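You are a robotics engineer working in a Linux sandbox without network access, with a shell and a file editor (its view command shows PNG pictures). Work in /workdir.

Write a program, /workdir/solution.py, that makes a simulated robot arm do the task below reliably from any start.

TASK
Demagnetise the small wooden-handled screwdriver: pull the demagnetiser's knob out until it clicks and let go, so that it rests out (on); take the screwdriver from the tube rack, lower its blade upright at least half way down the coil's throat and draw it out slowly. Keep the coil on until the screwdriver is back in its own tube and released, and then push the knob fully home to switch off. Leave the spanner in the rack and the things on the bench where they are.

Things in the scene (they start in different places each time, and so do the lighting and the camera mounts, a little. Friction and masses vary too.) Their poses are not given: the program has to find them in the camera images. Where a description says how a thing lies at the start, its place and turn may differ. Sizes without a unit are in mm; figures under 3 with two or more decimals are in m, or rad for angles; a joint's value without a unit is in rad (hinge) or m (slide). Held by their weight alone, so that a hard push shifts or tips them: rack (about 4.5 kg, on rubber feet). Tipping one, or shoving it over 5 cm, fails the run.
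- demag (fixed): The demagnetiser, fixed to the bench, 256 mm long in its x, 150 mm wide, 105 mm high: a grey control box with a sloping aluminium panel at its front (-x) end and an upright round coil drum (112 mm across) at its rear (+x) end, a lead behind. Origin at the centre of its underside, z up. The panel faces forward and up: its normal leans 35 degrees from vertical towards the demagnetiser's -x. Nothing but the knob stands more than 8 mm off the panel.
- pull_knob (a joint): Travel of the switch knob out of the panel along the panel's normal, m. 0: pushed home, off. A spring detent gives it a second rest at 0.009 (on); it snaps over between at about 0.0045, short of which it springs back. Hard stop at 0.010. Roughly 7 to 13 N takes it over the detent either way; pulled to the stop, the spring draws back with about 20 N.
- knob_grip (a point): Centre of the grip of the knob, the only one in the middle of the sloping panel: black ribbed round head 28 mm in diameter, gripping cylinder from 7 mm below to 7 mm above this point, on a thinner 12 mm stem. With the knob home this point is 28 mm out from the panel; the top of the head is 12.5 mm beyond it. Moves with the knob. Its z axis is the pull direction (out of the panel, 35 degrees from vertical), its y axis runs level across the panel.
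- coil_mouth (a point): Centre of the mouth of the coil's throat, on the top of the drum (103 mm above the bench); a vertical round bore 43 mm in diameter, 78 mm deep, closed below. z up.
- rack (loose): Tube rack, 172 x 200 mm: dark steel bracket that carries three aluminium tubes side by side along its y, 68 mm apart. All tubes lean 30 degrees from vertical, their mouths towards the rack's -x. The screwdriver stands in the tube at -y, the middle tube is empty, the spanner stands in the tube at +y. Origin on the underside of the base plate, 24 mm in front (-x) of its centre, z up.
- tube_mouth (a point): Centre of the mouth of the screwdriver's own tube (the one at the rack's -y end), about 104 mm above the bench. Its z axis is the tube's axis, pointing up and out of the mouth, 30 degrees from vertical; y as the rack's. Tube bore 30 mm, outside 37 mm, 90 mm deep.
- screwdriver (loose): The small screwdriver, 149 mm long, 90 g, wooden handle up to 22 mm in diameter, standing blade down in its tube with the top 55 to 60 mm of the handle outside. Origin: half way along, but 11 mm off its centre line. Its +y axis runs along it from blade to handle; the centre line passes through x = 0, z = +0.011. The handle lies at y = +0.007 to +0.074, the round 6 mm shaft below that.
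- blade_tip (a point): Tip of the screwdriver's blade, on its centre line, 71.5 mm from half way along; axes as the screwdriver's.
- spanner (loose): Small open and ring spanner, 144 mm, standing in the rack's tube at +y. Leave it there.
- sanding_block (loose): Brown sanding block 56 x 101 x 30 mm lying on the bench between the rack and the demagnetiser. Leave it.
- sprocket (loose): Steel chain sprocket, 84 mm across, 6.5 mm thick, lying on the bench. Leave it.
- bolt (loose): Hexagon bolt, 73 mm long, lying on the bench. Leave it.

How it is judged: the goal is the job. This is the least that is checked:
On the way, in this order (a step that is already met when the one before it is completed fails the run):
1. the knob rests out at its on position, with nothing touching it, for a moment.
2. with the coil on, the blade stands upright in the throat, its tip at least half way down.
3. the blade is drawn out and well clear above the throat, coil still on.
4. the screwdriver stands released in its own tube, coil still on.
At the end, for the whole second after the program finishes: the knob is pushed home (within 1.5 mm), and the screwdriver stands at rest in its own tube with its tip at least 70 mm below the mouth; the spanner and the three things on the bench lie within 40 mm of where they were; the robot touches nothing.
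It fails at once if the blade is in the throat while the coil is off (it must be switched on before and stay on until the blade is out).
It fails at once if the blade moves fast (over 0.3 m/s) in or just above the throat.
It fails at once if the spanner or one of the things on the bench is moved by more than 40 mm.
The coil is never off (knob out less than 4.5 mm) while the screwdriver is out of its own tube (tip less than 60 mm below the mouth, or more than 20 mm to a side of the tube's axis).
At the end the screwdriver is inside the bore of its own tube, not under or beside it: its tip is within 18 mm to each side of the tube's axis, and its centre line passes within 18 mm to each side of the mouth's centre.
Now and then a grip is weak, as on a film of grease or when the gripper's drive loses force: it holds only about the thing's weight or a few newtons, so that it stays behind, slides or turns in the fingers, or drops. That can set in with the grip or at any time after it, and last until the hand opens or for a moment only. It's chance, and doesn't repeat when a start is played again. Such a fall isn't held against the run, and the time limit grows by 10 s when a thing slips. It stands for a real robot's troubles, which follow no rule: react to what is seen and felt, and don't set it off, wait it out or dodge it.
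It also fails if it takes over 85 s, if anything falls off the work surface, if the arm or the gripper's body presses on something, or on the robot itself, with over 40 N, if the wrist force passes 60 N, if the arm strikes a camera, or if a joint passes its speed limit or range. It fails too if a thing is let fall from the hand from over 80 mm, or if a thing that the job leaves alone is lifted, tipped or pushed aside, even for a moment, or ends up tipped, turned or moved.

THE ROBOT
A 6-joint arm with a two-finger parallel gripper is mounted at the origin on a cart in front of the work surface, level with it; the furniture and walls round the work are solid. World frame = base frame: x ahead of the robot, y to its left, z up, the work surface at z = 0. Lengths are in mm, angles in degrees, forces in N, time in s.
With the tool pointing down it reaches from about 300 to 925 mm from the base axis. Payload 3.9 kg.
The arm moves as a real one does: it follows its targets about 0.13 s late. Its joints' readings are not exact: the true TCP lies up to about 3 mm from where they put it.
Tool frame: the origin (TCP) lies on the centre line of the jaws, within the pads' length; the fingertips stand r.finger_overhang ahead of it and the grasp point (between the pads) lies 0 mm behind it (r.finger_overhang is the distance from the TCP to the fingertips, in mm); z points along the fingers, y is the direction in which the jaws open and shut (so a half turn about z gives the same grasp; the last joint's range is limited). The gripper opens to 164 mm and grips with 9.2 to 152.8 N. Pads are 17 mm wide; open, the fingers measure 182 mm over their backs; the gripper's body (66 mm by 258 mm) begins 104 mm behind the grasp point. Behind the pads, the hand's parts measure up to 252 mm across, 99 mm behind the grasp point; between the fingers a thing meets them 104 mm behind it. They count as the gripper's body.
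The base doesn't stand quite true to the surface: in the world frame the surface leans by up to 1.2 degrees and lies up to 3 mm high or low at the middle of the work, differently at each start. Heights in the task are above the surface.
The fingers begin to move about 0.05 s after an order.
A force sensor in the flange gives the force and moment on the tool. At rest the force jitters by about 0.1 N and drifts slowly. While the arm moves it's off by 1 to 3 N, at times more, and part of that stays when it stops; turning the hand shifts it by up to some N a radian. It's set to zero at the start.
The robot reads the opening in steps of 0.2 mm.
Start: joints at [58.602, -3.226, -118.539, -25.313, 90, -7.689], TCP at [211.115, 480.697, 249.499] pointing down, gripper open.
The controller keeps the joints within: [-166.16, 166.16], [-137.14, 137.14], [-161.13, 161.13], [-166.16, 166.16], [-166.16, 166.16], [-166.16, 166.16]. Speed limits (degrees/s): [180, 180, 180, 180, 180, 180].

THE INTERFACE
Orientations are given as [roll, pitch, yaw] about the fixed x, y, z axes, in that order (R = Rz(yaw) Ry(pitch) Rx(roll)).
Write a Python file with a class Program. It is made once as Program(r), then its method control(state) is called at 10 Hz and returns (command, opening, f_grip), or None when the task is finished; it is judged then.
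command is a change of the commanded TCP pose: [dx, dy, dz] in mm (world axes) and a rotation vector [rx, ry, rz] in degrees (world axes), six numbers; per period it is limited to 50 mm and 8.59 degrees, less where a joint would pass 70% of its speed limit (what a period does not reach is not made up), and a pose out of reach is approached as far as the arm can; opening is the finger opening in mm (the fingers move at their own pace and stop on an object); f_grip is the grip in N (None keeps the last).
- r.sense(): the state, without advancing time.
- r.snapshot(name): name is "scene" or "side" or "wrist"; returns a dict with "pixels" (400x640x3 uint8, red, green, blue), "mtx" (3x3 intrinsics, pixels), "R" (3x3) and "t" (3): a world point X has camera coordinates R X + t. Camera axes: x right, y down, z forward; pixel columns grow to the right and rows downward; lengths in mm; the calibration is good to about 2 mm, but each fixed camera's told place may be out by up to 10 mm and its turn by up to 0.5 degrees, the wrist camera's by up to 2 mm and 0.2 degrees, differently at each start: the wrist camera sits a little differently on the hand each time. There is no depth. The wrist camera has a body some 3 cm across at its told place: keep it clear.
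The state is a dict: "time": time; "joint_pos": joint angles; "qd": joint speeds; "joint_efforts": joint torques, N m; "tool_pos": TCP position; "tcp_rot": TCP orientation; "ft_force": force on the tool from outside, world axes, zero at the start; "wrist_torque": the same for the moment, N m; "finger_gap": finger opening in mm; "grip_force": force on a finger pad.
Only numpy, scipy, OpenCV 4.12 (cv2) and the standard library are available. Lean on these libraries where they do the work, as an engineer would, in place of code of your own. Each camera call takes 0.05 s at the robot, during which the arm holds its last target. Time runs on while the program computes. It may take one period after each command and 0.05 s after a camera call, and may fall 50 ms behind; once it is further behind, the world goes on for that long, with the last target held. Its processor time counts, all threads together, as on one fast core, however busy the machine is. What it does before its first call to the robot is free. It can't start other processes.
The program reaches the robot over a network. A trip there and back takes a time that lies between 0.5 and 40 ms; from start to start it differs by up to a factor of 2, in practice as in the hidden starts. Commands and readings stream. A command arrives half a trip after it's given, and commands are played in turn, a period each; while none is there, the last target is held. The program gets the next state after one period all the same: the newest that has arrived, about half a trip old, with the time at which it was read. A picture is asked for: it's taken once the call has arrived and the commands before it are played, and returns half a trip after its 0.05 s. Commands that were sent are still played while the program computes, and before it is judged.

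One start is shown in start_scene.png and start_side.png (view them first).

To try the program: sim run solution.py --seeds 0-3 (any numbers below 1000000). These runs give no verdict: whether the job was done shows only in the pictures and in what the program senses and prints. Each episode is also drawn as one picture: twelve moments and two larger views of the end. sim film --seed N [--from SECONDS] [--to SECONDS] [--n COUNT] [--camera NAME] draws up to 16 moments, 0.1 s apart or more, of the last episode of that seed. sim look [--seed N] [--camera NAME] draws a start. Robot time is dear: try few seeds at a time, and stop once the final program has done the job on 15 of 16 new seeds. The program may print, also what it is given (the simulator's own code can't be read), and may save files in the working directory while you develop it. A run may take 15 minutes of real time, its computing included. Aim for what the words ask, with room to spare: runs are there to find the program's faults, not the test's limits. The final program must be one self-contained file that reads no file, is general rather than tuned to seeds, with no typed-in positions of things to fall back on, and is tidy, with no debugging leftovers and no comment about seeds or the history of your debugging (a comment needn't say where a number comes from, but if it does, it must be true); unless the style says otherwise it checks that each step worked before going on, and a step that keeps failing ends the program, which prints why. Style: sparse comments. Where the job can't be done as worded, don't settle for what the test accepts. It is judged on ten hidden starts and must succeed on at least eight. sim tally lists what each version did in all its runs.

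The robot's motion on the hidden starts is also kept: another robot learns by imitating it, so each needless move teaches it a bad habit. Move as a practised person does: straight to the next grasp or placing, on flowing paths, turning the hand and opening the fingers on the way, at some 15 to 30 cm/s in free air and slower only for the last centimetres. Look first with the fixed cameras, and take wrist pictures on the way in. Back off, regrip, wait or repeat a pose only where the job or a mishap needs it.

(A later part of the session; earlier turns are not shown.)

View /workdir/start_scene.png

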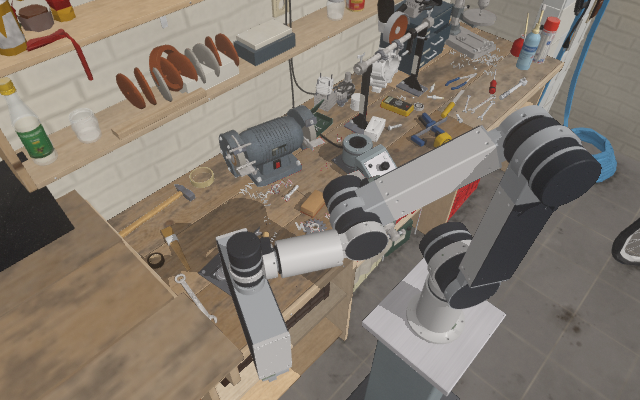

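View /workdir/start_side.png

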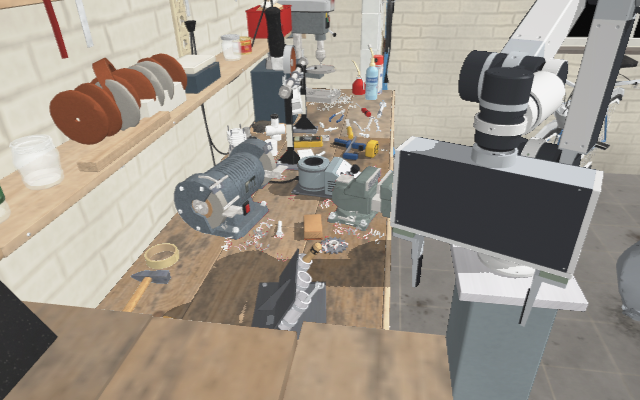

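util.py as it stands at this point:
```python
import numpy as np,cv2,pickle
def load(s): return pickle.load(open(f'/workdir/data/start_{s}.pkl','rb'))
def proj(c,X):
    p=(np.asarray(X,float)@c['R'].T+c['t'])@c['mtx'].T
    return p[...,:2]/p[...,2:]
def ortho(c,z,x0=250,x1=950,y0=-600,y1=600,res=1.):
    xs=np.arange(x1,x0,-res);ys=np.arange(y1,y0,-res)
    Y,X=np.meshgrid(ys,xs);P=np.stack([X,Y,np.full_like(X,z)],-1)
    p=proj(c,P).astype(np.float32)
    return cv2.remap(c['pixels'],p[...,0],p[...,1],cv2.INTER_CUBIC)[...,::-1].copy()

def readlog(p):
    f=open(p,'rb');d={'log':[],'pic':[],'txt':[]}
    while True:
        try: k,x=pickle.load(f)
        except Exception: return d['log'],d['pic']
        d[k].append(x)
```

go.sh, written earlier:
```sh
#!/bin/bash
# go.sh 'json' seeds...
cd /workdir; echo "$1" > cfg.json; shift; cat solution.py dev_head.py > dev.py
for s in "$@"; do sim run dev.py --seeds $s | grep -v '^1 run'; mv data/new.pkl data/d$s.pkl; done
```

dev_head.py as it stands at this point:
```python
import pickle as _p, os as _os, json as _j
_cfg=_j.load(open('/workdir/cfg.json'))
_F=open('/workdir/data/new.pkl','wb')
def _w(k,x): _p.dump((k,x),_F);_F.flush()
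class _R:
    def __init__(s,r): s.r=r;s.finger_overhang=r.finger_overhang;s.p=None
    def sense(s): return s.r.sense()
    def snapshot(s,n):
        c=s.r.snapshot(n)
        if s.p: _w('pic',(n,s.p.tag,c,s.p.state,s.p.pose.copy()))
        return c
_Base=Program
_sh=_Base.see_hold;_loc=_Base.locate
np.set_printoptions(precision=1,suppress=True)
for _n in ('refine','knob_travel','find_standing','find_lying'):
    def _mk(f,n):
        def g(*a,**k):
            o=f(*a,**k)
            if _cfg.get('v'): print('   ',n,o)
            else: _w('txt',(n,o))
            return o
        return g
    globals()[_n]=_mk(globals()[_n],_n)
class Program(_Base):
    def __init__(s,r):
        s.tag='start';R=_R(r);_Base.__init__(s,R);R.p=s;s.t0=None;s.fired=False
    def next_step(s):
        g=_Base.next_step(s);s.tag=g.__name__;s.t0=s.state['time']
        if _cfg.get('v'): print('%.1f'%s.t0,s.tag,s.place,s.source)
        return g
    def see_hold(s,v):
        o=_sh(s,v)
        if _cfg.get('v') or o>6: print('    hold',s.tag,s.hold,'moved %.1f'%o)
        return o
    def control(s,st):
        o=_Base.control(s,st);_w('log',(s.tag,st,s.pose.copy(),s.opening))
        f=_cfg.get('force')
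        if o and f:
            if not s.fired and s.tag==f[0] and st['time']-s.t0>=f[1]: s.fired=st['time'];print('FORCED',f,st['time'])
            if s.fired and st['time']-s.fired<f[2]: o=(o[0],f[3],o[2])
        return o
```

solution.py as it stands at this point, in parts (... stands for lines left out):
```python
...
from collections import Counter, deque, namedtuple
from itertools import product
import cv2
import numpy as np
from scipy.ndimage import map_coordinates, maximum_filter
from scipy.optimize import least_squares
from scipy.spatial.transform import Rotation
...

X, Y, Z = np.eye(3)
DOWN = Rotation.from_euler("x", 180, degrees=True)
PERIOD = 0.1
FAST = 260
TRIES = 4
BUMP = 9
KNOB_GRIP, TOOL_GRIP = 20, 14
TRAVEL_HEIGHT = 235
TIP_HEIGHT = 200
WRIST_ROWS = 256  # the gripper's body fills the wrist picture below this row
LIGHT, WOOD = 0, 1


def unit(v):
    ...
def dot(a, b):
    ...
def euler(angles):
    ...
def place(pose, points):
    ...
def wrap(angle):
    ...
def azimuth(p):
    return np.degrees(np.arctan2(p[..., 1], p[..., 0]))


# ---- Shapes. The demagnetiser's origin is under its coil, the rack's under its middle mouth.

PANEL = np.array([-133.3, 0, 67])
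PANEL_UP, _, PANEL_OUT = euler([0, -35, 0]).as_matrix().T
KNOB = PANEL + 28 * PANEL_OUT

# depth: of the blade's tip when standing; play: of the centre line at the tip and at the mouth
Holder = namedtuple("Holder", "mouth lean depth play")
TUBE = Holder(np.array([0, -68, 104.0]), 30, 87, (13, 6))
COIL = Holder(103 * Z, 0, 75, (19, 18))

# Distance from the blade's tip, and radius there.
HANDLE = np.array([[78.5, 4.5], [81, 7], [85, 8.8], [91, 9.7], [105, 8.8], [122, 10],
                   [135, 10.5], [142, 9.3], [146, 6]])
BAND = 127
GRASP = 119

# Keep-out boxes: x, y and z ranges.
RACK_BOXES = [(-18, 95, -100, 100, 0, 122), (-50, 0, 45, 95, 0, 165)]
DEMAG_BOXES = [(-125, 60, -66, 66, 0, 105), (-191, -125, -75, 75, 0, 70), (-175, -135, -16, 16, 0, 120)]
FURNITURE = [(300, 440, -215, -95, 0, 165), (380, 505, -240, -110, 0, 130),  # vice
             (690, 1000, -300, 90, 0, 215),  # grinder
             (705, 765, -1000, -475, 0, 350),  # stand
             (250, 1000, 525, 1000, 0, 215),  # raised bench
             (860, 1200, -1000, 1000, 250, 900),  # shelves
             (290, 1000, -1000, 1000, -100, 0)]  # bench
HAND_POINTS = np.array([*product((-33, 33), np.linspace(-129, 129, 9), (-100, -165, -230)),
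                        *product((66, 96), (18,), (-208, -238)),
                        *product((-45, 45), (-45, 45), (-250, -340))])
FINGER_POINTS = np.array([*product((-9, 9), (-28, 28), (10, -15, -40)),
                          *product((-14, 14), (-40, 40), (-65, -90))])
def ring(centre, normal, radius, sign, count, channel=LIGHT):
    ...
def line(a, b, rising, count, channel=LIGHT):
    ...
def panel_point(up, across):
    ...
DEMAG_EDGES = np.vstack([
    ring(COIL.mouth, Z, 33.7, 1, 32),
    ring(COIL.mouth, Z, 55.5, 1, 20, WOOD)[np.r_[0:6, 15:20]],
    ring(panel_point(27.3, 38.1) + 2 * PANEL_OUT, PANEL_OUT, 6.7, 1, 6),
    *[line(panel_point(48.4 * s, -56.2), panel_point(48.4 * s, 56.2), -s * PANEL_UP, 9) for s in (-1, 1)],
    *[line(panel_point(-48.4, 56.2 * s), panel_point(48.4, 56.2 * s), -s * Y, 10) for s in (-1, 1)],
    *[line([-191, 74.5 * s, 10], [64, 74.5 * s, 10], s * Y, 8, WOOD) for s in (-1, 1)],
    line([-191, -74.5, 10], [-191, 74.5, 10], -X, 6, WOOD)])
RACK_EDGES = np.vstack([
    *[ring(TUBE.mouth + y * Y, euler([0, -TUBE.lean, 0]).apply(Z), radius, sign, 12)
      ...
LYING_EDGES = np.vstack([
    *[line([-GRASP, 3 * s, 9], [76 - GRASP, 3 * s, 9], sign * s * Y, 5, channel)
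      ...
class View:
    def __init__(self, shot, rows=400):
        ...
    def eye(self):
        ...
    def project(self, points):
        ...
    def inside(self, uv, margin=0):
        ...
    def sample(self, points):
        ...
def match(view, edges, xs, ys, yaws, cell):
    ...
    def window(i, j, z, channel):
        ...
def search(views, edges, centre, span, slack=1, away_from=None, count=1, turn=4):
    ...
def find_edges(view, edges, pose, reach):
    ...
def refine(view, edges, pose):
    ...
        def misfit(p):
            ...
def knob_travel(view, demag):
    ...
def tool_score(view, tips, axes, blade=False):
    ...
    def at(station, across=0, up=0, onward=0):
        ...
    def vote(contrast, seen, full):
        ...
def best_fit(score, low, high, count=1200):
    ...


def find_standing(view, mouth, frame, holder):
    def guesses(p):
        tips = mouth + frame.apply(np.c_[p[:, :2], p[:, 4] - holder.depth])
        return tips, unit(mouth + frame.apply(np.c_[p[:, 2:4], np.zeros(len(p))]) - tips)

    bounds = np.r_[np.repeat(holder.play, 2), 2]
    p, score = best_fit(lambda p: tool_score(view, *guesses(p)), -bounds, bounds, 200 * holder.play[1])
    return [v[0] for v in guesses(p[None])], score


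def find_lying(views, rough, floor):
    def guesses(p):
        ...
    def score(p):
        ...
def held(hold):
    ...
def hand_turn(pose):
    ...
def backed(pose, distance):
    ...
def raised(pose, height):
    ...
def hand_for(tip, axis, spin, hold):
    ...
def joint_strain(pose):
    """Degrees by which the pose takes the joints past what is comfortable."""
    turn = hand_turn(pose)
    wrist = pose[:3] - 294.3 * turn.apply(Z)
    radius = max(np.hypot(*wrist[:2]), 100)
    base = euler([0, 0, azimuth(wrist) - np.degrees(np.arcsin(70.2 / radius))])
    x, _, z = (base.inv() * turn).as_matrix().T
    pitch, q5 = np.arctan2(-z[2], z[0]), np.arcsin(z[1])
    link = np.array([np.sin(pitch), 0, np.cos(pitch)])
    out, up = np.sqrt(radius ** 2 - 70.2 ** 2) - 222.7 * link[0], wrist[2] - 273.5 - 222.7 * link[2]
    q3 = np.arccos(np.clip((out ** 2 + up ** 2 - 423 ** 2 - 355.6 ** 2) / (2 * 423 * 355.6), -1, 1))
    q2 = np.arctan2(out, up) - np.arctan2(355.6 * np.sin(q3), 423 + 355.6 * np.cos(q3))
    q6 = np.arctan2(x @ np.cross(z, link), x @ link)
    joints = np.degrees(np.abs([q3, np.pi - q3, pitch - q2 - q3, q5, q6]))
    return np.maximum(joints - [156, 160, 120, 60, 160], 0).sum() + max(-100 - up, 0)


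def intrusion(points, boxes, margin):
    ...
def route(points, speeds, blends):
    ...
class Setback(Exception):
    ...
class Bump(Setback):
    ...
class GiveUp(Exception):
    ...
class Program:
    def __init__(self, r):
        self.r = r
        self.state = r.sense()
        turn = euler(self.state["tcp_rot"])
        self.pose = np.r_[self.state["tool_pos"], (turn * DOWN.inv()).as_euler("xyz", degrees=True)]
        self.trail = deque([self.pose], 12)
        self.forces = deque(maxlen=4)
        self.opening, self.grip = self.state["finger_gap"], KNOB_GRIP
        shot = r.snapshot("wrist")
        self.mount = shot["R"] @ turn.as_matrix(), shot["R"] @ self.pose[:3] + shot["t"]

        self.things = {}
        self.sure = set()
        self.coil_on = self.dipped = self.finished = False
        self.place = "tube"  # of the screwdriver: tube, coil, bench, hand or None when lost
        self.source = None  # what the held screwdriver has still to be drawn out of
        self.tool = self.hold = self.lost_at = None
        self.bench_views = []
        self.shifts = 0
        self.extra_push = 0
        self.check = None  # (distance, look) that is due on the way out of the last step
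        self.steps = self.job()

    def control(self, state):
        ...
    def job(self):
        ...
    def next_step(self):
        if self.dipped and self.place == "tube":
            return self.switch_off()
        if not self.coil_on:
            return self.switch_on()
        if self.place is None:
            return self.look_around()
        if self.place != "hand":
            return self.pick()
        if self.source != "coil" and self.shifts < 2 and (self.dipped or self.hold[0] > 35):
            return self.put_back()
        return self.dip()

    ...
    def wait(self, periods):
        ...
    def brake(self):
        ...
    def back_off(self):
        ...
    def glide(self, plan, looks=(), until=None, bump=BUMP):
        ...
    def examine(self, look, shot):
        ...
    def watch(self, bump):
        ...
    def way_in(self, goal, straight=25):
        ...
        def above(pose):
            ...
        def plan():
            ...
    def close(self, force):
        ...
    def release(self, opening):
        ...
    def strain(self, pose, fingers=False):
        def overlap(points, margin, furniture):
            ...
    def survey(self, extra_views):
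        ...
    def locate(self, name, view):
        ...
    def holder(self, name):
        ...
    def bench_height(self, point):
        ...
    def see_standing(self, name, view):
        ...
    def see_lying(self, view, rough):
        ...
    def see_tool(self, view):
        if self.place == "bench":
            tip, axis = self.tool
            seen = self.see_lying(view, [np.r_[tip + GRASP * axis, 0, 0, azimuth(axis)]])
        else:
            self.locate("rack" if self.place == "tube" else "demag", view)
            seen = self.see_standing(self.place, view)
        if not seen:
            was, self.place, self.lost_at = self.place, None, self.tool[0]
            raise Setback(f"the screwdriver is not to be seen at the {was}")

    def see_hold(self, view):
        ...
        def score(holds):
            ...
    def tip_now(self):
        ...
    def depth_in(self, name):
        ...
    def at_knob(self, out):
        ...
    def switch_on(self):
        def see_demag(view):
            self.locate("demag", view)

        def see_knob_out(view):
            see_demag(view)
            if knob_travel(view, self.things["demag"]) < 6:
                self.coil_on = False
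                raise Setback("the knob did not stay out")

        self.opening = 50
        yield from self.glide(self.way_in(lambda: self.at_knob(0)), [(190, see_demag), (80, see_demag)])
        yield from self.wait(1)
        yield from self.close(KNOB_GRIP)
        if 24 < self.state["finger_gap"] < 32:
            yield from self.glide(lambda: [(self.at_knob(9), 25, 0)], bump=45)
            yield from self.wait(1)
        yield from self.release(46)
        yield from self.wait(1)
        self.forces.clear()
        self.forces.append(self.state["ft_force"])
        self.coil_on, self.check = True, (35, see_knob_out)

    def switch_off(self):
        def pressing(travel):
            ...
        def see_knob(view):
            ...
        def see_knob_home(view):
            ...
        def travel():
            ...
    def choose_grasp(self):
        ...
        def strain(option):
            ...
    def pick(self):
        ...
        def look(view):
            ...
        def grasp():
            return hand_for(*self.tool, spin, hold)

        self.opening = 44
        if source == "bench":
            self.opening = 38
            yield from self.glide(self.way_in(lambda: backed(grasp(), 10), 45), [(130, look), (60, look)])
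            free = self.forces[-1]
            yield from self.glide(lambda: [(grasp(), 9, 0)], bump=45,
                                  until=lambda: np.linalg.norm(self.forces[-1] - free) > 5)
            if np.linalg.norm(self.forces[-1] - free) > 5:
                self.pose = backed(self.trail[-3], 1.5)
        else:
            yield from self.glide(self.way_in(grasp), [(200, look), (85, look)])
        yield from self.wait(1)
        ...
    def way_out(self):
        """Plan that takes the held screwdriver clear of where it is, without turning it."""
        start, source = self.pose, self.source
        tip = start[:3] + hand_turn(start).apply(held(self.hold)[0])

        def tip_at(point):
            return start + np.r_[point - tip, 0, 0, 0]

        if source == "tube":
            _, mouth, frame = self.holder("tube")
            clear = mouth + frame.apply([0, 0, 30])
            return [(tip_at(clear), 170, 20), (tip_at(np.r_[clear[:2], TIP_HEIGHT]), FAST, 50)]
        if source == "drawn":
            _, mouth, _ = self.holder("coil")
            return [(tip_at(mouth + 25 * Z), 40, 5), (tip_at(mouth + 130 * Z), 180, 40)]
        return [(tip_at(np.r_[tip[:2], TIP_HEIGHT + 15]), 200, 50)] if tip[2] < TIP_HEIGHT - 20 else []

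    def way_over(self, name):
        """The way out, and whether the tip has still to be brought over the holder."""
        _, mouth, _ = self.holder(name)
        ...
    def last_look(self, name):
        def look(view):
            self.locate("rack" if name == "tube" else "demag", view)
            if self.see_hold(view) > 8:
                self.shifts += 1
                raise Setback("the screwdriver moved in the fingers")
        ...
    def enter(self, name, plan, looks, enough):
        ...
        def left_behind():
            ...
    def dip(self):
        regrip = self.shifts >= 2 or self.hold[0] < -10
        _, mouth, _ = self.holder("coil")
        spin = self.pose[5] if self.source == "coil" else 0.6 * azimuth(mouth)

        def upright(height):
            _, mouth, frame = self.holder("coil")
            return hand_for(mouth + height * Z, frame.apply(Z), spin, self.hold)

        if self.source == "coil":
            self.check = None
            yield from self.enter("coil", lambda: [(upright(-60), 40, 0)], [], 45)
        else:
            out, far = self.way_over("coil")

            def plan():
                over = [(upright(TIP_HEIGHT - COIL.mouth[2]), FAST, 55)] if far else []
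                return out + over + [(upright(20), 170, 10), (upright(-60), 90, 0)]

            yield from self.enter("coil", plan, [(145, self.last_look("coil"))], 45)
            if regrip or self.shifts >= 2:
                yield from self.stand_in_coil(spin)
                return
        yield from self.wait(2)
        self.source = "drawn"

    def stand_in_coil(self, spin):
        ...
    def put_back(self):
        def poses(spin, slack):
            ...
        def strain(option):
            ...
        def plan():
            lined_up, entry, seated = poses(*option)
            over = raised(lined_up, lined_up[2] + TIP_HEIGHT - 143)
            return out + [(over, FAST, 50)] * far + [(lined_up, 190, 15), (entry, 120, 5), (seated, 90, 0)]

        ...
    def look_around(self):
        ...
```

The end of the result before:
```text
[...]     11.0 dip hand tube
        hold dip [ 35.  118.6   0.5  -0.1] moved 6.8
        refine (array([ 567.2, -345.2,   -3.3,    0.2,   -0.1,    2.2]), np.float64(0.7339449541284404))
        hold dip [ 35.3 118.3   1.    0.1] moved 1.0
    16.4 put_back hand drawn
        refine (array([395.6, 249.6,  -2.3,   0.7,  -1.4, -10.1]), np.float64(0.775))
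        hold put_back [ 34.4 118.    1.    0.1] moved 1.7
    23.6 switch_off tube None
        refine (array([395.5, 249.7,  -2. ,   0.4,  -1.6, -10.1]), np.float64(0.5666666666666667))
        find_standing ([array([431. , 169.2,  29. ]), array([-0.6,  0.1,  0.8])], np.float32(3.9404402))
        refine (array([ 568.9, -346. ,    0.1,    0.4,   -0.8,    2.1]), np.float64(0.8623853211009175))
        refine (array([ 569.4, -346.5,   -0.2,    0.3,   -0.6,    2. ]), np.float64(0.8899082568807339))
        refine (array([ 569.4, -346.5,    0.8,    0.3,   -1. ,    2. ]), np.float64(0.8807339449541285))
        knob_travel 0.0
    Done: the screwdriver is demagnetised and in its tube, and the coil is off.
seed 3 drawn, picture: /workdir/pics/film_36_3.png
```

```bash
cd /workdir; python3 - <<'E'
s=open('solution.py').read()
def rep(a,b):
    global s
    assert s.count(a)==1,(a,s.count(a));s=s.replace(a,b)
rep('''        if self.source != "coil" and self.shifts < 2 and (self.dipped or self.hold[0] > 35):
            return self.put_back()
''','''        # Picked off the bench, it is held crosswise and goes to its tube for a fresh grip.
        to_tube = self.dipped or self.source == "drawn" or self.hold[0] > 42
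        if to_tube and self.source != "coil" and self.shifts < 2:
            return self.put_back()
''')
rep("BUMP = 9","BUMP = 12")
rep("(860, 1200, -1000, 1000, 250, 900)","(970, 1200, -1000, 1000, 230, 900)")
rep("[156, 160,","[158, 160,")
rep('''            self.locate("rack" if self.place == "tube" else "demag", view)
''','''            if self.place == "tube":
                self.locate("rack", view)
''')
rep('''            self.locate("rack" if name == "tube" else "demag", view)
''','''            if name == "tube":
                self.locate("rack", view)
''')
rep("np.repeat(holder.play, 2), 2]","np.repeat(holder.play, 2), 3]")
rep('''        _, mouth, _ = self.holder("coil")
        spin = self.pose[5] if self.source == "coil" else 0.6 * azimuth(mouth)

        def upright(height):
            _, mouth, frame = self.holder("coil")
            return hand_for(mouth + height * Z, frame.apply(Z), spin, self.hold)
''','''        _, mouth, frame = self.holder("coil")
        usual = self.pose[5] if self.source == "coil" else 0.6 * azimuth(mouth)
        spin = min(usual + np.array([0, -20, 20, -45, 45, -90, 90]),
                   key=lambda s: abs(s - usual) + 10 * self.strain(hand_for(mouth - 60 * Z, Z, s, self.hold)))

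        def upright(height):
            return hand_for(mouth + height * Z, frame.apply(Z), spin, self.hold)
''')
rep('''        yield from self.wait(1)
        self.place = "tube"
        self.tool = self.tip_now(), self.holder("tube")[2].apply(Z)
''','''        yield from self.wait(1)
        if not self.see_standing("tube", View(self.r.snapshot("wrist"), WRIST_ROWS)):
            self.source = "tube"
            self.shifts = 2
            raise Setback("the screwdriver did not go into its tube")
''')
open('solution.py','w').write(s)
E
cat > prof.py <<'E'
from util import *
import sys
o=[]
for f in sys.argv[1:]:
    log,pics=readlog(f);t=np.array([l[1]['time'] for l in log]);P=np.array([l[1]['tool_pos'] for l in log]);F=np.array([l[1]['ft_force'] for l in log])
    im=np.full((360,1800,3),255,np.uint8);k=1800/max(t[-1],32)
    def pl(x,y,c): cv2.polylines(im,[np.c_[x*k,350-y].astype(np.int32)],False,c,1,16)
    for y in(0,100,200,300): pl(t[[0,-1]],np.array([y,y]),(210,)*3)
    for x in range(int(t[-1])+1): cv2.putText(im,str(x),(int(x*k),358),0,.35,(0,0,0))
    pl(t[1:],np.linalg.norm(np.diff(P,axis=0),axis=1)/np.diff(t),(255,0,0));pl(t,P[:,2]*.9,(0,150,0));pl(t,np.array([l[1]['finger_gap'] for l in log]),(0,140,255));pl(t[3:],5*np.linalg.norm(F[3:]-F[:-3],axis=1),(0,0,255))
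    for p in pics: cv2.circle(im,(int(p[3]['time']*k),20),3,(0,0,0),-1)
    for a,b in zip(log,log[1:]):
        if a[0]!=b[0]: cv2.putText(im,'|'+b[0],(int(b[1]['time']*k),12),0,.45,(0,0,0))
    o.append(im)
cv2.imwrite('m.png',np.vstack(o))
E
./go.sh '{}' 12 10; python3 prof.py data/d12.pkl data/d10.pkl
```

View /workdir/m.png

```text
seed 12: ran (29.67 s, 0.23 s of it while the program computed)
  peaks (forces smoothed over 0.04 s; joint_speed as a share of its limit): {'wrist_N': 10.85, 'joint_speed': 0.43}
  printed:
        hold dip [ 26.9 120.3   0.4  -1.4] moved 8.8
    Done: the screwdriver is demagnetised and in its tube, and the coil is off.
seed 12 drawn, picture: /workdir/pics/film_37_12.png
seed 10: ran (31.31 s, 0.21 s of it while the program computed)
  peaks (forces smoothed over 0.04 s; joint_speed as a share of its limit): {'wrist_N': 28.84, 'joint_speed': 0.29}
  printed:
    Done: the screwdriver is demagnetised and in its tube, and the coil is off.
seed 10 drawn, picture: /workdir/pics/film_38_10.png
```

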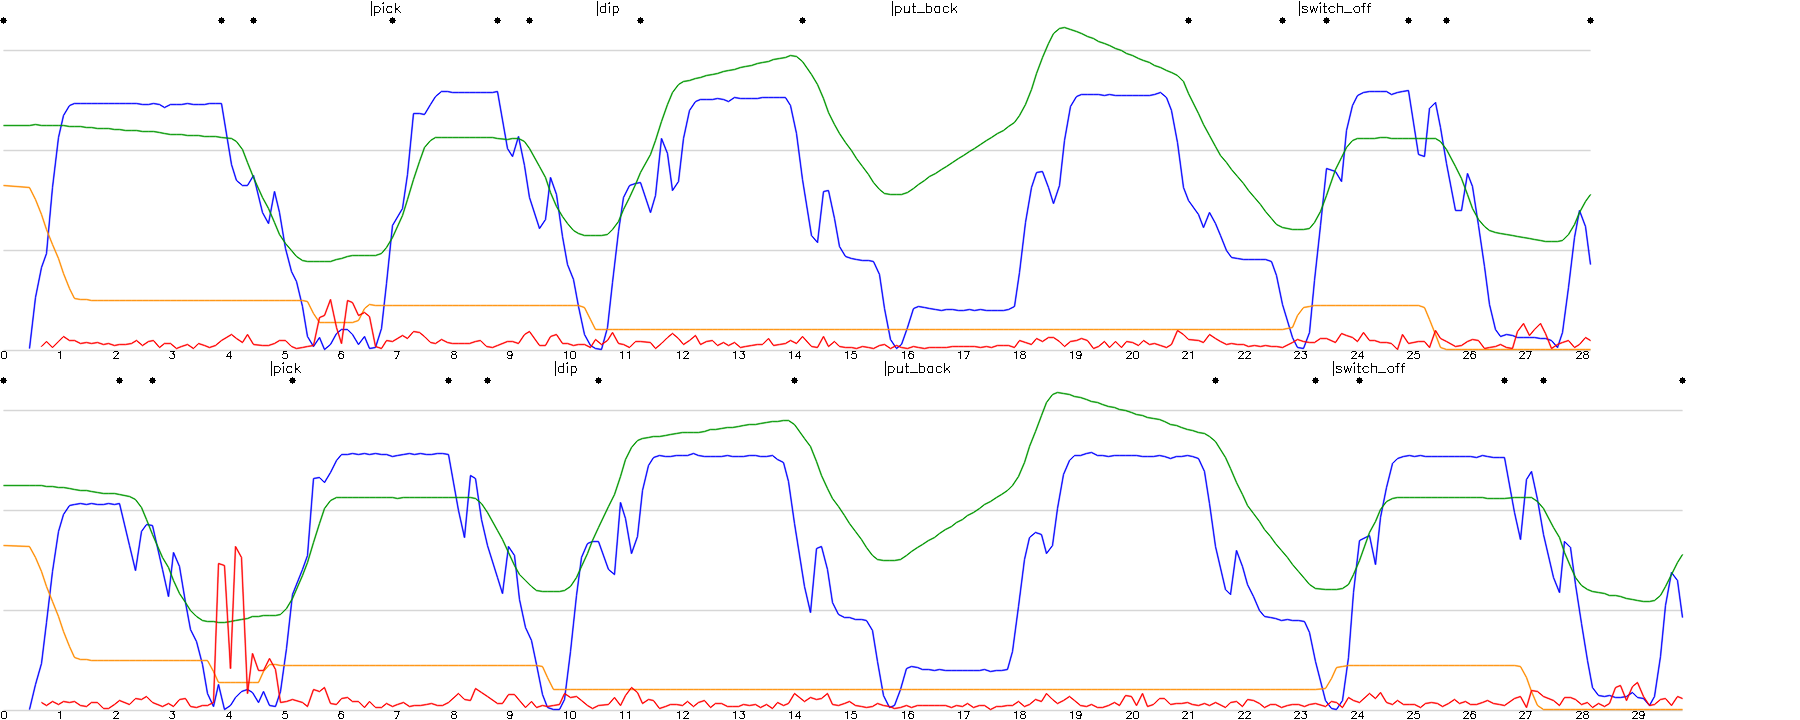

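```bash
cd /workdir; cat > ed.py <<'E'
class Ed:
    def __enter__(s): s.s=open('/workdir/solution.py').read();return s.rep
    def rep(s,a,b):
        assert s.s.count(a)==1,(a,s.s.count(a));s.s=s.s.replace(a,b)
    def __exit__(s,t,*a):
        if t is None: open('/workdir/solution.py','w').write(s.s)
E
python3 - <<'E'
from ed import Ed
with Ed() as rep:
    rep('''        yield from self.close(KNOB_GRIP)
        if 24 < self.state["finger_gap"] < 32:
            yield from self.glide(lambda: [(self.at_knob(9), 25, 0)], bump=45)
''','''        free = self.forces[-1]
        yield from self.close(LIGHT_GRIP)
        if 24 < self.state["finger_gap"] < 32:
            jaws = hand_turn(self.pose).apply(Y)
            centring = np.clip((self.forces[-1] - free) @ jaws / SIDE_STIFFNESS, -2, 2) * jaws
            self.grip = KNOB_GRIP
            yield from self.glide(lambda: [(self.at_knob(9) + np.r_[centring, 0, 0, 0], 25, 0)], bump=45)
''')
    rep("KNOB_GRIP, TOOL_GRIP = 20, 14","SIDE_STIFFNESS = 10  # N/mm\nLIGHT_GRIP, KNOB_GRIP, TOOL_GRIP = 10, 20, 14")
    rep('self.state["finger_gap"], KNOB_GRIP','self.state["finger_gap"], LIGHT_GRIP')
E
./go.sh '{"v":1,"force":["dip",0,0.7,30]}' 10;./go.sh '{"v":1,"force":["put_back",0.5,0.4,30]}' 5; ./go.sh '{"v":1,"force":["dip",3.0,0.4,30]}' 4
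```

```text
seed 10: ran (34.74 s, 0.21 s of it while the program computed)
  peaks (forces smoothed over 0.04 s; joint_speed as a share of its limit): {'wrist_N': 24.12, 'joint_speed': 0.29}
  printed:
    0.1 switch_on tube None
        refine (array([618.4, 194.9,   3.5,   0.6,   1.5, -10.3]), np.float64(0.926605504587156))
        refine (array([619.8, 195.5,   3.6,   0.8,   1.4, -10.3]), np.float64(0.926605504587156))
    4.8 pick tube None
        refine (array([620.3, 195.2,   4.3,   0.7,   1.1, -10.3]), np.float64(0.7981651376146789))
        knob_travel 9.5
        refine (array([ 430.4, -424.4,    1.2,    0.5,    0.3,    9.5]), np.float64(0.8666666666666667))
        find_standing ([array([ 488.4, -483.2,   33. ]), array([-0.6, -0.1,  0.8])], np.float32(3.6132326))
        refine (array([ 430.5, -424.3,    1.3,    0.6,    0.3,    9.5]), np.float64(0.8333333333333334))
        find_standing ([array([ 487. , -483.7,   30.2]), array([-0.5, -0.1,  0.8])], np.float32(4.2315893))
    9.8 dip hand tube
    FORCED ['dip', 0, 0.7, 30] 9.8417
    10.8 s: the screwdriver slipped out of the fingers
    11.1 look_around None tube
        find_standing ([array([ 492.7, -479.1,   36.4]), array([-0.6, -0.1,  0.8])], np.float32(3.9474092))
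    11.4 pick tube tube
        refine (array([ 430.8, -424.4,    1.3,    0.5,    0.2,    9.5]), np.float64(0.9083333333333333))
        find_standing ([array([ 493.6, -482.2,   35.7]), array([-0.6, -0.1,  0.8])], np.float32(3.9457934))
        refine (array([ 430.7, -424.3,    1.1,    0.6,    0.2,    9.5]), np.float64(0.8583333333333333))
        find_standing ([array([ 493.3, -483.7,   35.5]), array([-0.6, -0.1,  0.8])], np.float32(4.2459903))
    13.4 dip hand tube
        hold dip [  9.3 118.4   0.1  -2. ] moved 3.4
        hold dip [  9.2 118.1   0.3  -1.4] moved 0.7
    19.2 put_back hand drawn
        refine (array([ 431. , -424.1,    1.1,    0.6,    0.2,    9.5]), np.float64(0.925))
        hold put_back [  9.5 117.1   0.4  -2.1] moved 1.5
        find_standing ([array([ 484.8, -487.4,   28. ]), array([-0.5, -0.1,  0.9])], np.float32(4.0893116))
    27.2 switch_off tube None
        refine (array([ 430.1, -424.5,    1.7,    0.5,    0.3,    9.5]), np.float64(0.825))
        find_standing ([array([ 485.9, -485.4,   26.8]), array([-0.5, -0.1,  0.9])], np.float32(4.6319227))
        refine (array([620.9, 195.4,   4.5,   0.6,   1.5, -10.2]), np.float64(0.8715596330275229))
        refine (array([619.8, 195.4,   3.1,   0.6,   1.6, -10.3]), np.float64(0.9174311926605505))
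        refine (array([619.8, 195.4,   3.9,   0.7,   1.3, -10.3]), np.float64(0.9174311926605505))
        knob_travel 0.0
    Done: the screwdriver is demagnetised and in its tube, and the coil is off.
seed 10 drawn, picture: /workdir/pics/film_39_10.png
seed 5: ran (35.18 s, 0.21 s of it while the program computed)
  peaks (forces smoothed over 0.04 s; joint_speed as a share of its limit): {'wrist_N': 20.86, 'joint_speed': 0.31}
  printed:
    0.1 switch_on tube None
        refine (array([ 568.1, -359.6,   -3.2,    0.8,    0.7,   -6.7]), np.float64(0.9174311926605505))
        refine (array([ 568.9, -359.3,   -3.2,    1. ,    0.5,   -6.6]), np.float64(0.8990825688073395))
    6.5 pick tube None
        refine (array([ 568.9, -359.3,   -2.8,    1.1,    0.4,   -6.6]), np.float64(0.7706422018348624))
        knob_travel 10.0
        refine (array([590.9, 154.1,   3.6,   1.2,  -0.1, -13.4]), np.float64(0.8916666666666667))
        find_standing ([array([620.1,  76.4,  35.7]), array([-0.6,  0.1,  0.8])], np.float32(4.142361))
        refine (array([589.1, 154.2,   3.6,   1.3,   0. , -13.3]), np.float64(0.825))
        find_standing ([array([616.5,  76.8,  34.6]), array([-0.5,  0.1,  0.8])], np.float32(4.189962))
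    10.5 dip hand tube
        hold dip [  8.8 118.7  -0.1  -0.5] moved 1.7
        hold dip [  8.6 117.8   0.3   0.2] moved 1.1
    15.4 put_back hand drawn
    FORCED ['put_back', 0.5, 0.4, 30] 15.875
    16.7 s: the screwdriver slipped out of the fingers
    17.0 look_around None drawn
        find_standing ([array([616.4,  70.9,  33.9]), array([-0.6,  0.1,  0.8])], np.float32(0.0))
        find_standing ([array([ 554.9, -373.3,   22. ]), array([0.2, 0.3, 0.9])], np.float32(3.616195))
    17.3 pick coil drawn
        find_standing ([array([ 556.3, -373.5,   22. ]), array([0.2, 0.3, 0.9])], np.float32(3.6218717))
        find_standing ([array([ 557.5, -370.6,   24.9]), array([0.2, 0.3, 0.9])], np.float32(3.7901487))
    19.5 dip hand coil
    21.9 put_back hand drawn
        refine (array([589.5, 154.4,   2. ,   1.2,   0. , -13.4]), np.float64(0.8583333333333333))
        hold put_back [  6.  119.3   0.5  -0.2] moved 2.6
        find_standing ([array([615.1,  79.1,  31.9]), array([-0.5,  0.1,  0.9])], np.float32(4.053388))
    28.8 switch_off tube None
        refine (array([588.5, 154. ,   4.3,   1.4,   0.2, -13.3]), np.float64(0.7166666666666667))
        find_standing ([array([613.5,  72.4,  33.7]), array([-0.5,  0.1,  0.9])], np.float32(4.6168656))
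        refine (array([ 567.6, -358.8,   -3.5,    0.9,    0.8,   -6.6]), np.float64(0.8990825688073395))
        refine (array([ 568.5, -359.5,   -3.4,    0.9,    0.9,   -6.6]), np.float64(0.908256880733945))
        refine (array([ 569.2, -359.6,   -3.1,    0.9,    0.2,   -6.6]), np.float64(0.9174311926605505))
        knob_travel 0.5
    Done: the screwdriver is demagnetised and in its tube, and the coil is off.
seed 5 drawn, picture: /workdir/pics/film_40_5.png
seed 4: stopped at 14.24 s: the program stopped with an error, or used up its computing time (14.24 s, 0.24 s of it while the program computed)
  peaks (forces smoothed over 0.04 s; joint_speed as a share of its limit): {'wrist_N': 19.05, 'joint_speed': 0.28}
  printed:
    Traceback (most recent call last):
      File "/workdir/dev.py", line 965, in control
        o=_Base.control(s,st);_w('log',(s.tag,st,s.pose.copy(),s.opening))
      File "/workdir/dev.py", line 445, in control
        next(self.steps)
        ~~~~^^^^^^^^^^^^
      File "/workdir/dev.py", line 461, in job
        yield from self.next_step()
      File "/workdir/dev.py", line 919, in look_around
        rise = [(raised(backed(start, 50), TRAVEL_HEIGHT), FAST, 50)] * (start[2] < TRAVEL_HEIGHT - 10)
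               ~~~~~~~~~~~~~~~~~~~~~~~~~~~~~~~~~~~~~~~~~~~~~~~~~~~~~~~^~~~~~~~~~~~~~~~~~~~~~~~~~~~~~~~~
    TypeError: can't multiply sequence by non-int of type 'numpy.bool'
    0.1 switch_on tube None
        refine (array([618.8, 224.6,   1.2,  -0.2,   1.3, -12.4]), np.float64(0.908256880733945))
        refine (array([619.7, 225.3,   1.5,   0.2,   1.2, -12.3]), np.float64(0.908256880733945))
    4.8 pick tube None
        refine (array([620.2, 225. ,   2.5,   0.2,   0.7, -12.2]), np.float64(0.7889908256880734))
        knob_travel 9.0
        refine (array([ 466.2, -379. ,    4.9,   -0.3,    0.3,   -9.6]), np.float64(0.8416666666666667))
        find_standing ([array([ 500.7, -452.9,   36.7]), array([-0.5,  0.1,  0.8])], np.float32(3.1718562))
        refine (array([ 466.3, -378.8,    5.2,   -0.3,    0.3,   -9.5]), np.float64(0.8333333333333334))
        find_standing ([array([ 501.8, -451.3,   36.9]), array([-0.5,  0.1,  0.8])], np.float32(3.9560194))
    9.8 dip hand tube
        hold dip [  8.5 117.8   0.1  -0.6] moved 1.7
    FORCED ['dip', 3.0, 0.4, 30] 12.85
    13.6 s: the screwdriver slipped out of the fingers
    13.8 look_around None None
        find_standing ([array([ 499.3, -459.2,   37.4]), array([-0.6,  0.1,  0.8])], np.float32(0.0))
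        find_standing ([array([606.4, 243.7,  33.8]), array([ 0.2, -0. ,  1. ])], np.float32(0.043860316))
        find_lying ([array([519.7,  43.5, -27.1]), array([-0.4,  0.8,  0.3])], np.float64(2.6575120283009155))
        find_lying ([array([488.6, 118.6,   8.3]), array([ 0.6, -0.8,  0. ])], np.float64(2.047672160620397))
        find_lying ([array([497.8, 105.7,  10. ]), array([ 0.6, -0.8,  0. ])], np.float64(2.382824870168936))
        find_lying ([array([522.4,  74.6,  12. ]), array([-0.6,  0.8,  0. ])], np.float64(1.3320125560320961))
        find_lying ([array([532.9,  51.2,   9.2]), array([-0.5,  0.9,  0. ])], np.float64(2.5518541556367675))
        find_lying ([array([673. ,  56.4,  10.5]), array([ 0.1, -1. ,  0. ])], np.float64(2.641943471669255))
seed 4 drawn, picture: /workdir/pics/film_41_4.png
```

```bash
cd /workdir; python3 - <<'E'
from ed import Ed
with Ed() as rep:
    rep("FAST, 50)] * (start[2] < TRAVEL_HEIGHT - 10)","FAST, 50)] if start[2] < TRAVEL_HEIGHT - 10 else []")
    rep('''            over = raised(lined_up, lined_up[2] + TIP_HEIGHT - 143)
            return out + [(over, FAST, 50)] * far + [''','''            rise = TIP_HEIGHT - (TUBE.mouth[2] + 45 * np.cos(np.radians(TUBE.lean)))
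            over = [(raised(lined_up, lined_up[2] + rise), FAST, 50)] if far else []
            return out + over + [''')
s=open('dev_head.py').read().replace("if _cfg.get('v'): print('   ',n,o)","if _cfg.get('v',0)>1 or (_cfg.get('v') and n=='find_lying' and o[1]>2.8): print('   ',n,o)");open('dev_head.py','w').write(s)
E
./go.sh '{"v":1,"force":["dip",3.0,0.25,26]}' 4;  ./go.sh '{"v":1,"force":["dip",2.2,0.25,26]}' 7; ./go.sh '{"v":1,"force":["put_back",3.8,0.25,26]}' 6 13
cat > drops.py <<'E'
from util import *
import sys
rows=[]
for s in sys.argv[1:]:
    log,pics=readlog(f'data/d{s}.pkl');W=[p for p in pics if p[0]=='wrist'];k=[i for i,p in enumerate(W) if p[1]=='look_around']
    o=[p[2]['pixels'][:260,:,::-1].copy() for p in W[k[0]:k[0]+6]] if k else []
    for im,p in zip(o,W[k[0]:]): cv2.putText(im,'%s %s %.1f'%(s,p[1],p[3]['time']),(3,15),0,.5,(0,255,0))
    o+=[np.zeros((260,640,3),np.uint8)]*(6-len(o));rows+=[np.hstack(o[:3]),np.hstack(o[3:])]
cv2.imwrite('m.png',np.vstack(rows))
E
python3 drops.py 4 7 6 13
```

View /workdir/m.png

```text
seed 4: stopped at 22.67 s: the arm or the gripper's body pressed on something with over 40 N (arm wrist2 on bench_grinder_c0) (22.67 s, 0.47 s of it while the program computed)
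  peaks (forces smoothed over 0.04 s; joint_speed as a share of its limit): {'wrist_N': 18.82, 'joint_speed': 0.7}
  printed:
    /workdir/dev.py:843: UserWarning: Gimbal lock detected. Setting third angle to zero since it is not possible to uniquely determine all angles.
      spin = min(usual + np.array([0, -20, 20, -45, 45, -90, 90]),
    0.1 switch_on tube None
    4.8 pick tube None
    9.8 dip hand tube
        hold dip [  8.7 118.4   0.1  -0.7] moved 1.9
    FORCED ['dip', 3.0, 0.25, 26] 12.8583
    13.4 s: the screwdriver slipped out of the fingers
    13.7 look_around None None
        find_lying ([array([529.2,  48.2,   9.5]), array([-0.6,  0.8,  0. ])], np.float64(3.552060404907979))
        find_lying ([array([674.1,  55.7,  10. ]), array([ 0.1, -1. ,  0. ])], np.float64(3.1412145486888314))
    14.0 pick bench None
        find_lying ([array([531.2,  47.6,  11.6]), array([-0.6,  0.8,  0. ])], np.float64(3.92984552619073))
        find_lying ([array([531.8,  47.5,   7.9]), array([-0.6,  0.8,  0. ])], np.float64(4.975248991550098))
    18.8 put_back hand bench
    18.8 s: the screwdriver cannot reach its tube as it is held
    19.1 dip hand bench
        hold dip [ 93.4 119.5  -6.2  -1.6] moved 7.5
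seed 4 drawn, picture: /workdir/pics/film_42_4.png
seed 7: ran (15.53 s, 0.47 s of it while the program computed)
  peaks (forces smoothed over 0.04 s; joint_speed as a share of its limit): {'wrist_N': 10.15, 'joint_speed': 0.37}
  printed:
    0.1 switch_on tube None
    6.5 pick tube None
    10.4 dip hand tube
        hold dip [  8.2 118.6  -0.2  -0.7] moved 0.8
    FORCED ['dip', 2.2, 0.25, 26] 12.7083
    13.3 s: the screwdriver slipped out of the fingers
    13.6 look_around None None
        find_lying ([array([ 598.4, -130.1,   -7.4]), array([-0.7, -0.7,  0.2])], np.float64(3.9006788281545925))
        find_lying ([array([666. ,  34.9,   8.3]), array([ 0.1, -1. ,  0.1])], np.float64(3.128663141946972))
        find_lying ([array([ 507.8, -727.4,    9.3]), array([0.1, 1. , 0. ])], np.float64(3.140516895874837))
        find_lying ([array([ 549. , -186.1,   10.7]), array([0.7, 0.7, 0. ])], np.float64(2.964928531149904))
    13.9 pick bench None
    Giving up: the screwdriver lies where the hand cannot get at it
seed 7 drawn, picture: /workdir/pics/film_43_7.png
seed 6: ran (27.01 s, 1.26 s of it while the program computed)
  peaks (forces smoothed over 0.04 s; joint_speed as a share of its limit): {'wrist_N': 12.36, 'joint_speed': 0.32}
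  printed:
    0.1 switch_on tube None
    4.8 pick tube None
    9.5 dip hand tube
        hold dip [  8.5 118.2  -0.3  -0.6] moved 1.3
        hold dip [  9.1 118.   -0.4   0.1] moved 1.2
    15.0 put_back hand drawn
    FORCED ['put_back', 3.8, 0.25, 26] 18.925
    19.4 s: the screwdriver slipped out of the fingers
    19.7 look_around None None
        find_lying ([array([ 474.9, -113.2,   12.7]), array([-0.9,  0.5,  0. ])], np.float64(3.985712838807818))
        find_lying ([array([478. , 168.6, -11.3]), array([-1. , -0. ,  0.2])], np.float64(3.59664380016849))
    25.4 pick bench None
    Giving up: the screwdriver lies where the hand cannot get at it
seed 6 drawn, picture: /workdir/pics/film_44_6.png
seed 13: ran (32.52 s, 1.62 s of it while the program computed)
  peaks (forces smoothed over 0.04 s; joint_speed as a share of its limit): {'wrist_N': 7.12, 'joint_speed': 0.31}
  printed:
    0.1 switch_on tube None
    6.5 pick tube None
    10.4 dip hand tube
        hold dip [  9.1 118.6   0.2   1. ] moved 2.7
        hold dip [  9.1 118.7   0.3   0.8] moved 0.3
    15.2 put_back hand drawn
    FORCED ['put_back', 3.8, 0.25, 26] 18.9917
    19.5 s: the screwdriver slipped out of the fingers
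    19.8 look_around None None
        find_lying ([array([ 731. , -467.3,   11.8]), array([0.2, 1. , 0. ])], np.float64(2.954208958348304))
        find_lying ([array([ 731.1, -464.2,   10.1]), array([-0.,  1.,  0.])], np.float64(2.861197865789687))
        find_lying ([array([ 511.3, -734.6,   10.3]), array([0.1, 1. , 0. ])], np.float64(2.815252265404981))
    Giving up: the screwdriver is nowhere to be seen
seed 13 drawn, picture: /workdir/pics/film_45_13.png
```

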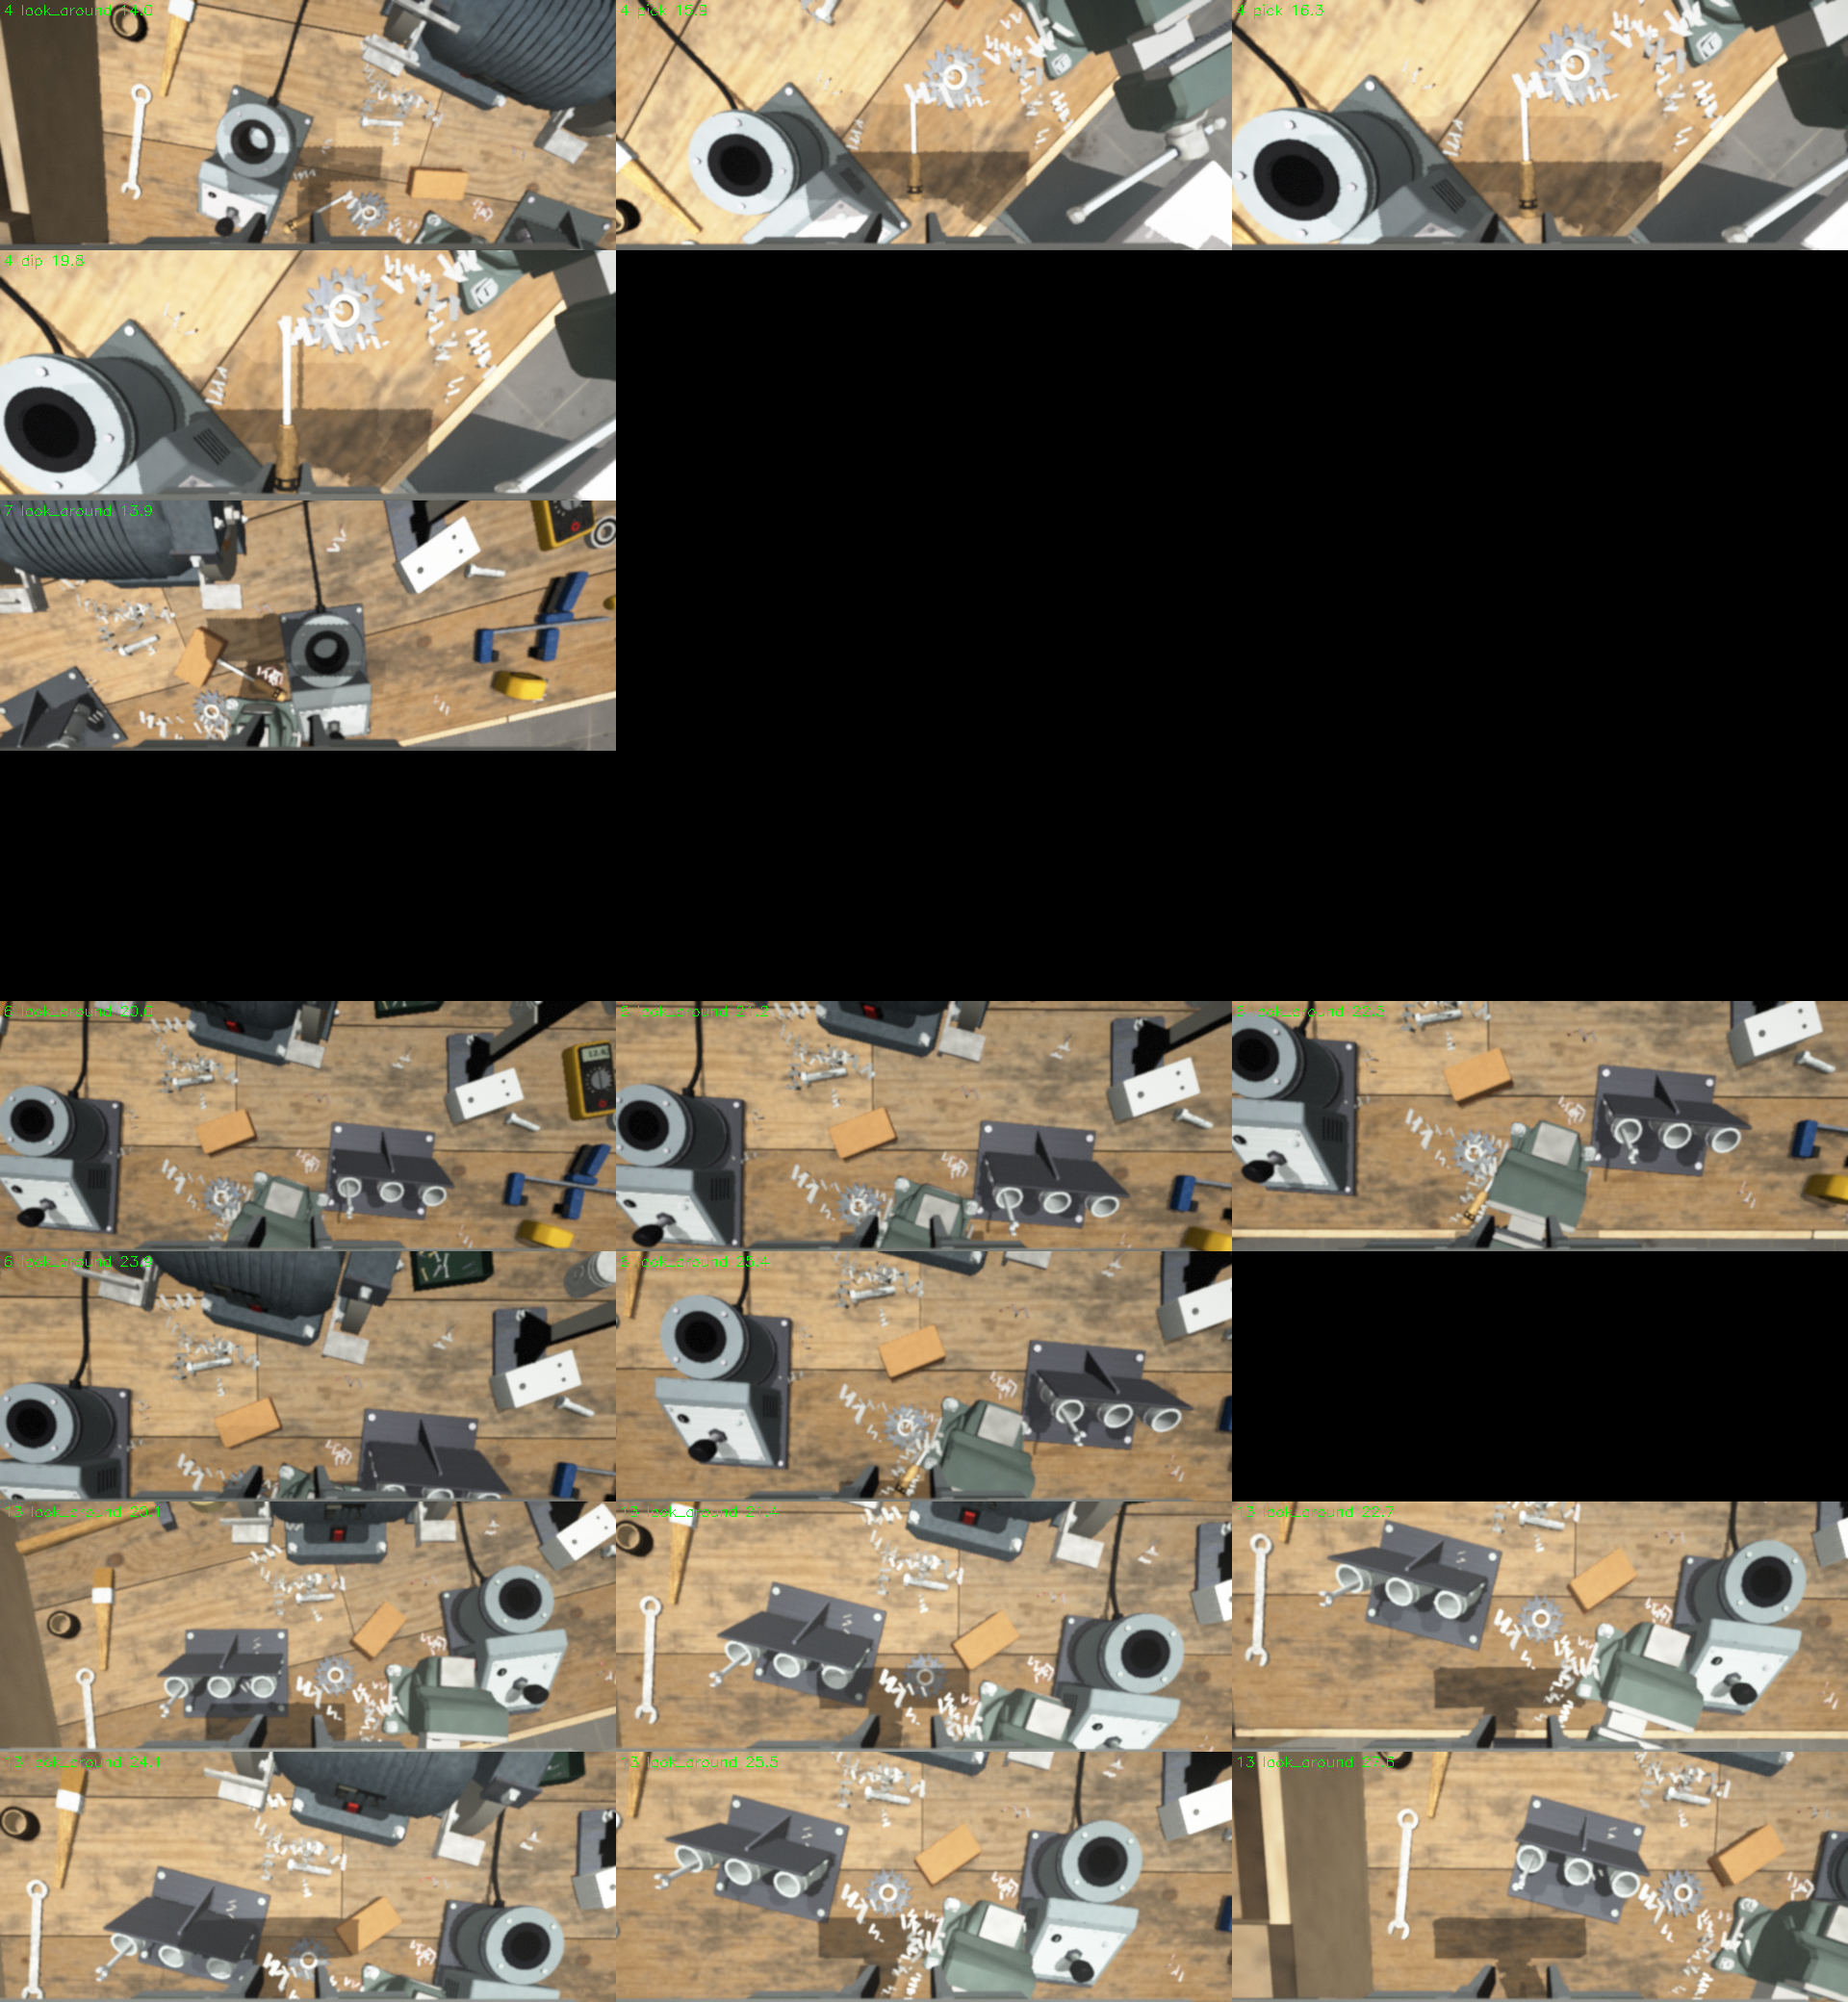

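```bash
cd /workdir; ./go.sh '{}' $(seq 20 33) | grep -v 'drawn, pic\|printed:' | sed 's/(forces smoothed.*limit)//'
```

```text
seed 20: ran (29.77 s, 0.23 s of it while the program computed)
  peaks : {'wrist_N': 10.17, 'joint_speed': 0.37}
    Done: the screwdriver is demagnetised and in its tube, and the coil is off.
seed 21: ran (30.0 s, 0.26 s of it while the program computed)
  peaks : {'wrist_N': 18.73, 'joint_speed': 0.28}
    Done: the screwdriver is demagnetised and in its tube, and the coil is off.
seed 22: ran (32.12 s, 0.21 s of it while the program computed)
  peaks : {'wrist_N': 9.4, 'joint_speed': 0.38}
    27.3 s: the knob did not go home
    Done: the screwdriver is demagnetised and in its tube, and the coil is off.
seed 23: ran (30.99 s, 0.23 s of it while the program computed)
  peaks : {'wrist_N': 20.5, 'joint_speed': 0.28}
    Done: the screwdriver is demagnetised and in its tube, and the coil is off.
seed 24: ran (29.81 s, 0.22 s of it while the program computed)
  peaks : {'wrist_N': 23.53, 'joint_speed': 0.4}
        hold dip [  2.9 117.1  -0.8  -2.5] moved 11.8
    22.6 s: the hand ran into something
    Done: the screwdriver is demagnetised and in its tube, and the coil is off.
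seed 25: ran (30.27 s, 0.24 s of it while the program computed)
  peaks : {'wrist_N': 21.13, 'joint_speed': 0.38}
        hold put_back [  5.9 117.6  -0.6  -2.3] moved 6.3
    Done: the screwdriver is demagnetised and in its tube, and the coil is off.
seed 26: ran (31.22 s, 0.26 s of it while the program computed)
  peaks : {'wrist_N': 11.24, 'joint_speed': 0.37}
        hold dip [  4.3 115.6  -0.8  -0.8] moved 13.0
    14.1 s: the screwdriver moved in the fingers
    Done: the screwdriver is demagnetised and in its tube, and the coil is off.
seed 27: ran (28.63 s, 0.22 s of it while the program computed)
  peaks : {'wrist_N': 12.14, 'joint_speed': 0.41}
    Done: the screwdriver is demagnetised and in its tube, and the coil is off.
seed 28: ran (33.05 s, 0.23 s of it while the program computed)
  peaks : {'wrist_N': 24.14, 'joint_speed': 0.3}
    24.5 s: the hand ran into something
    Done: the screwdriver is demagnetised and in its tube, and the coil is off.
seed 29: ran (30.05 s, 0.24 s of it while the program computed)
  peaks : {'wrist_N': 16.18, 'joint_speed': 0.35}
    Done: the screwdriver is demagnetised and in its tube, and the coil is off.
seed 30: ran (29.84 s, 0.23 s of it while the program computed)
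  peaks : {'wrist_N': 11.84, 'joint_speed': 0.39}
    Done: the screwdriver is demagnetised and in its tube, and the coil is off.
seed 31: ran (28.96 s, 0.23 s of it while the program computed)
  peaks : {'wrist_N': 21.99, 'joint_speed': 0.35}
    Done: the screwdriver is demagnetised and in its tube, and the coil is off.
seed 32: ran (29.66 s, 0.23 s of it while the program computed)
  peaks : {'wrist_N': 9.62, 'joint_speed': 0.4}
    Done: the screwdriver is demagnetised and in its tube, and the coil is off.
seed 33: ran (41.3 s, 0.25 s of it while the program computed)
  peaks : {'wrist_N': 10.0, 'joint_speed': 0.4}
    29.1 s: the knob did not go home
    32.5 s: the knob did not go home
    36.1 s: the knob did not go home
    39.6 s: the knob did not go home
    Giving up: the knob did not go home, 4 times
```

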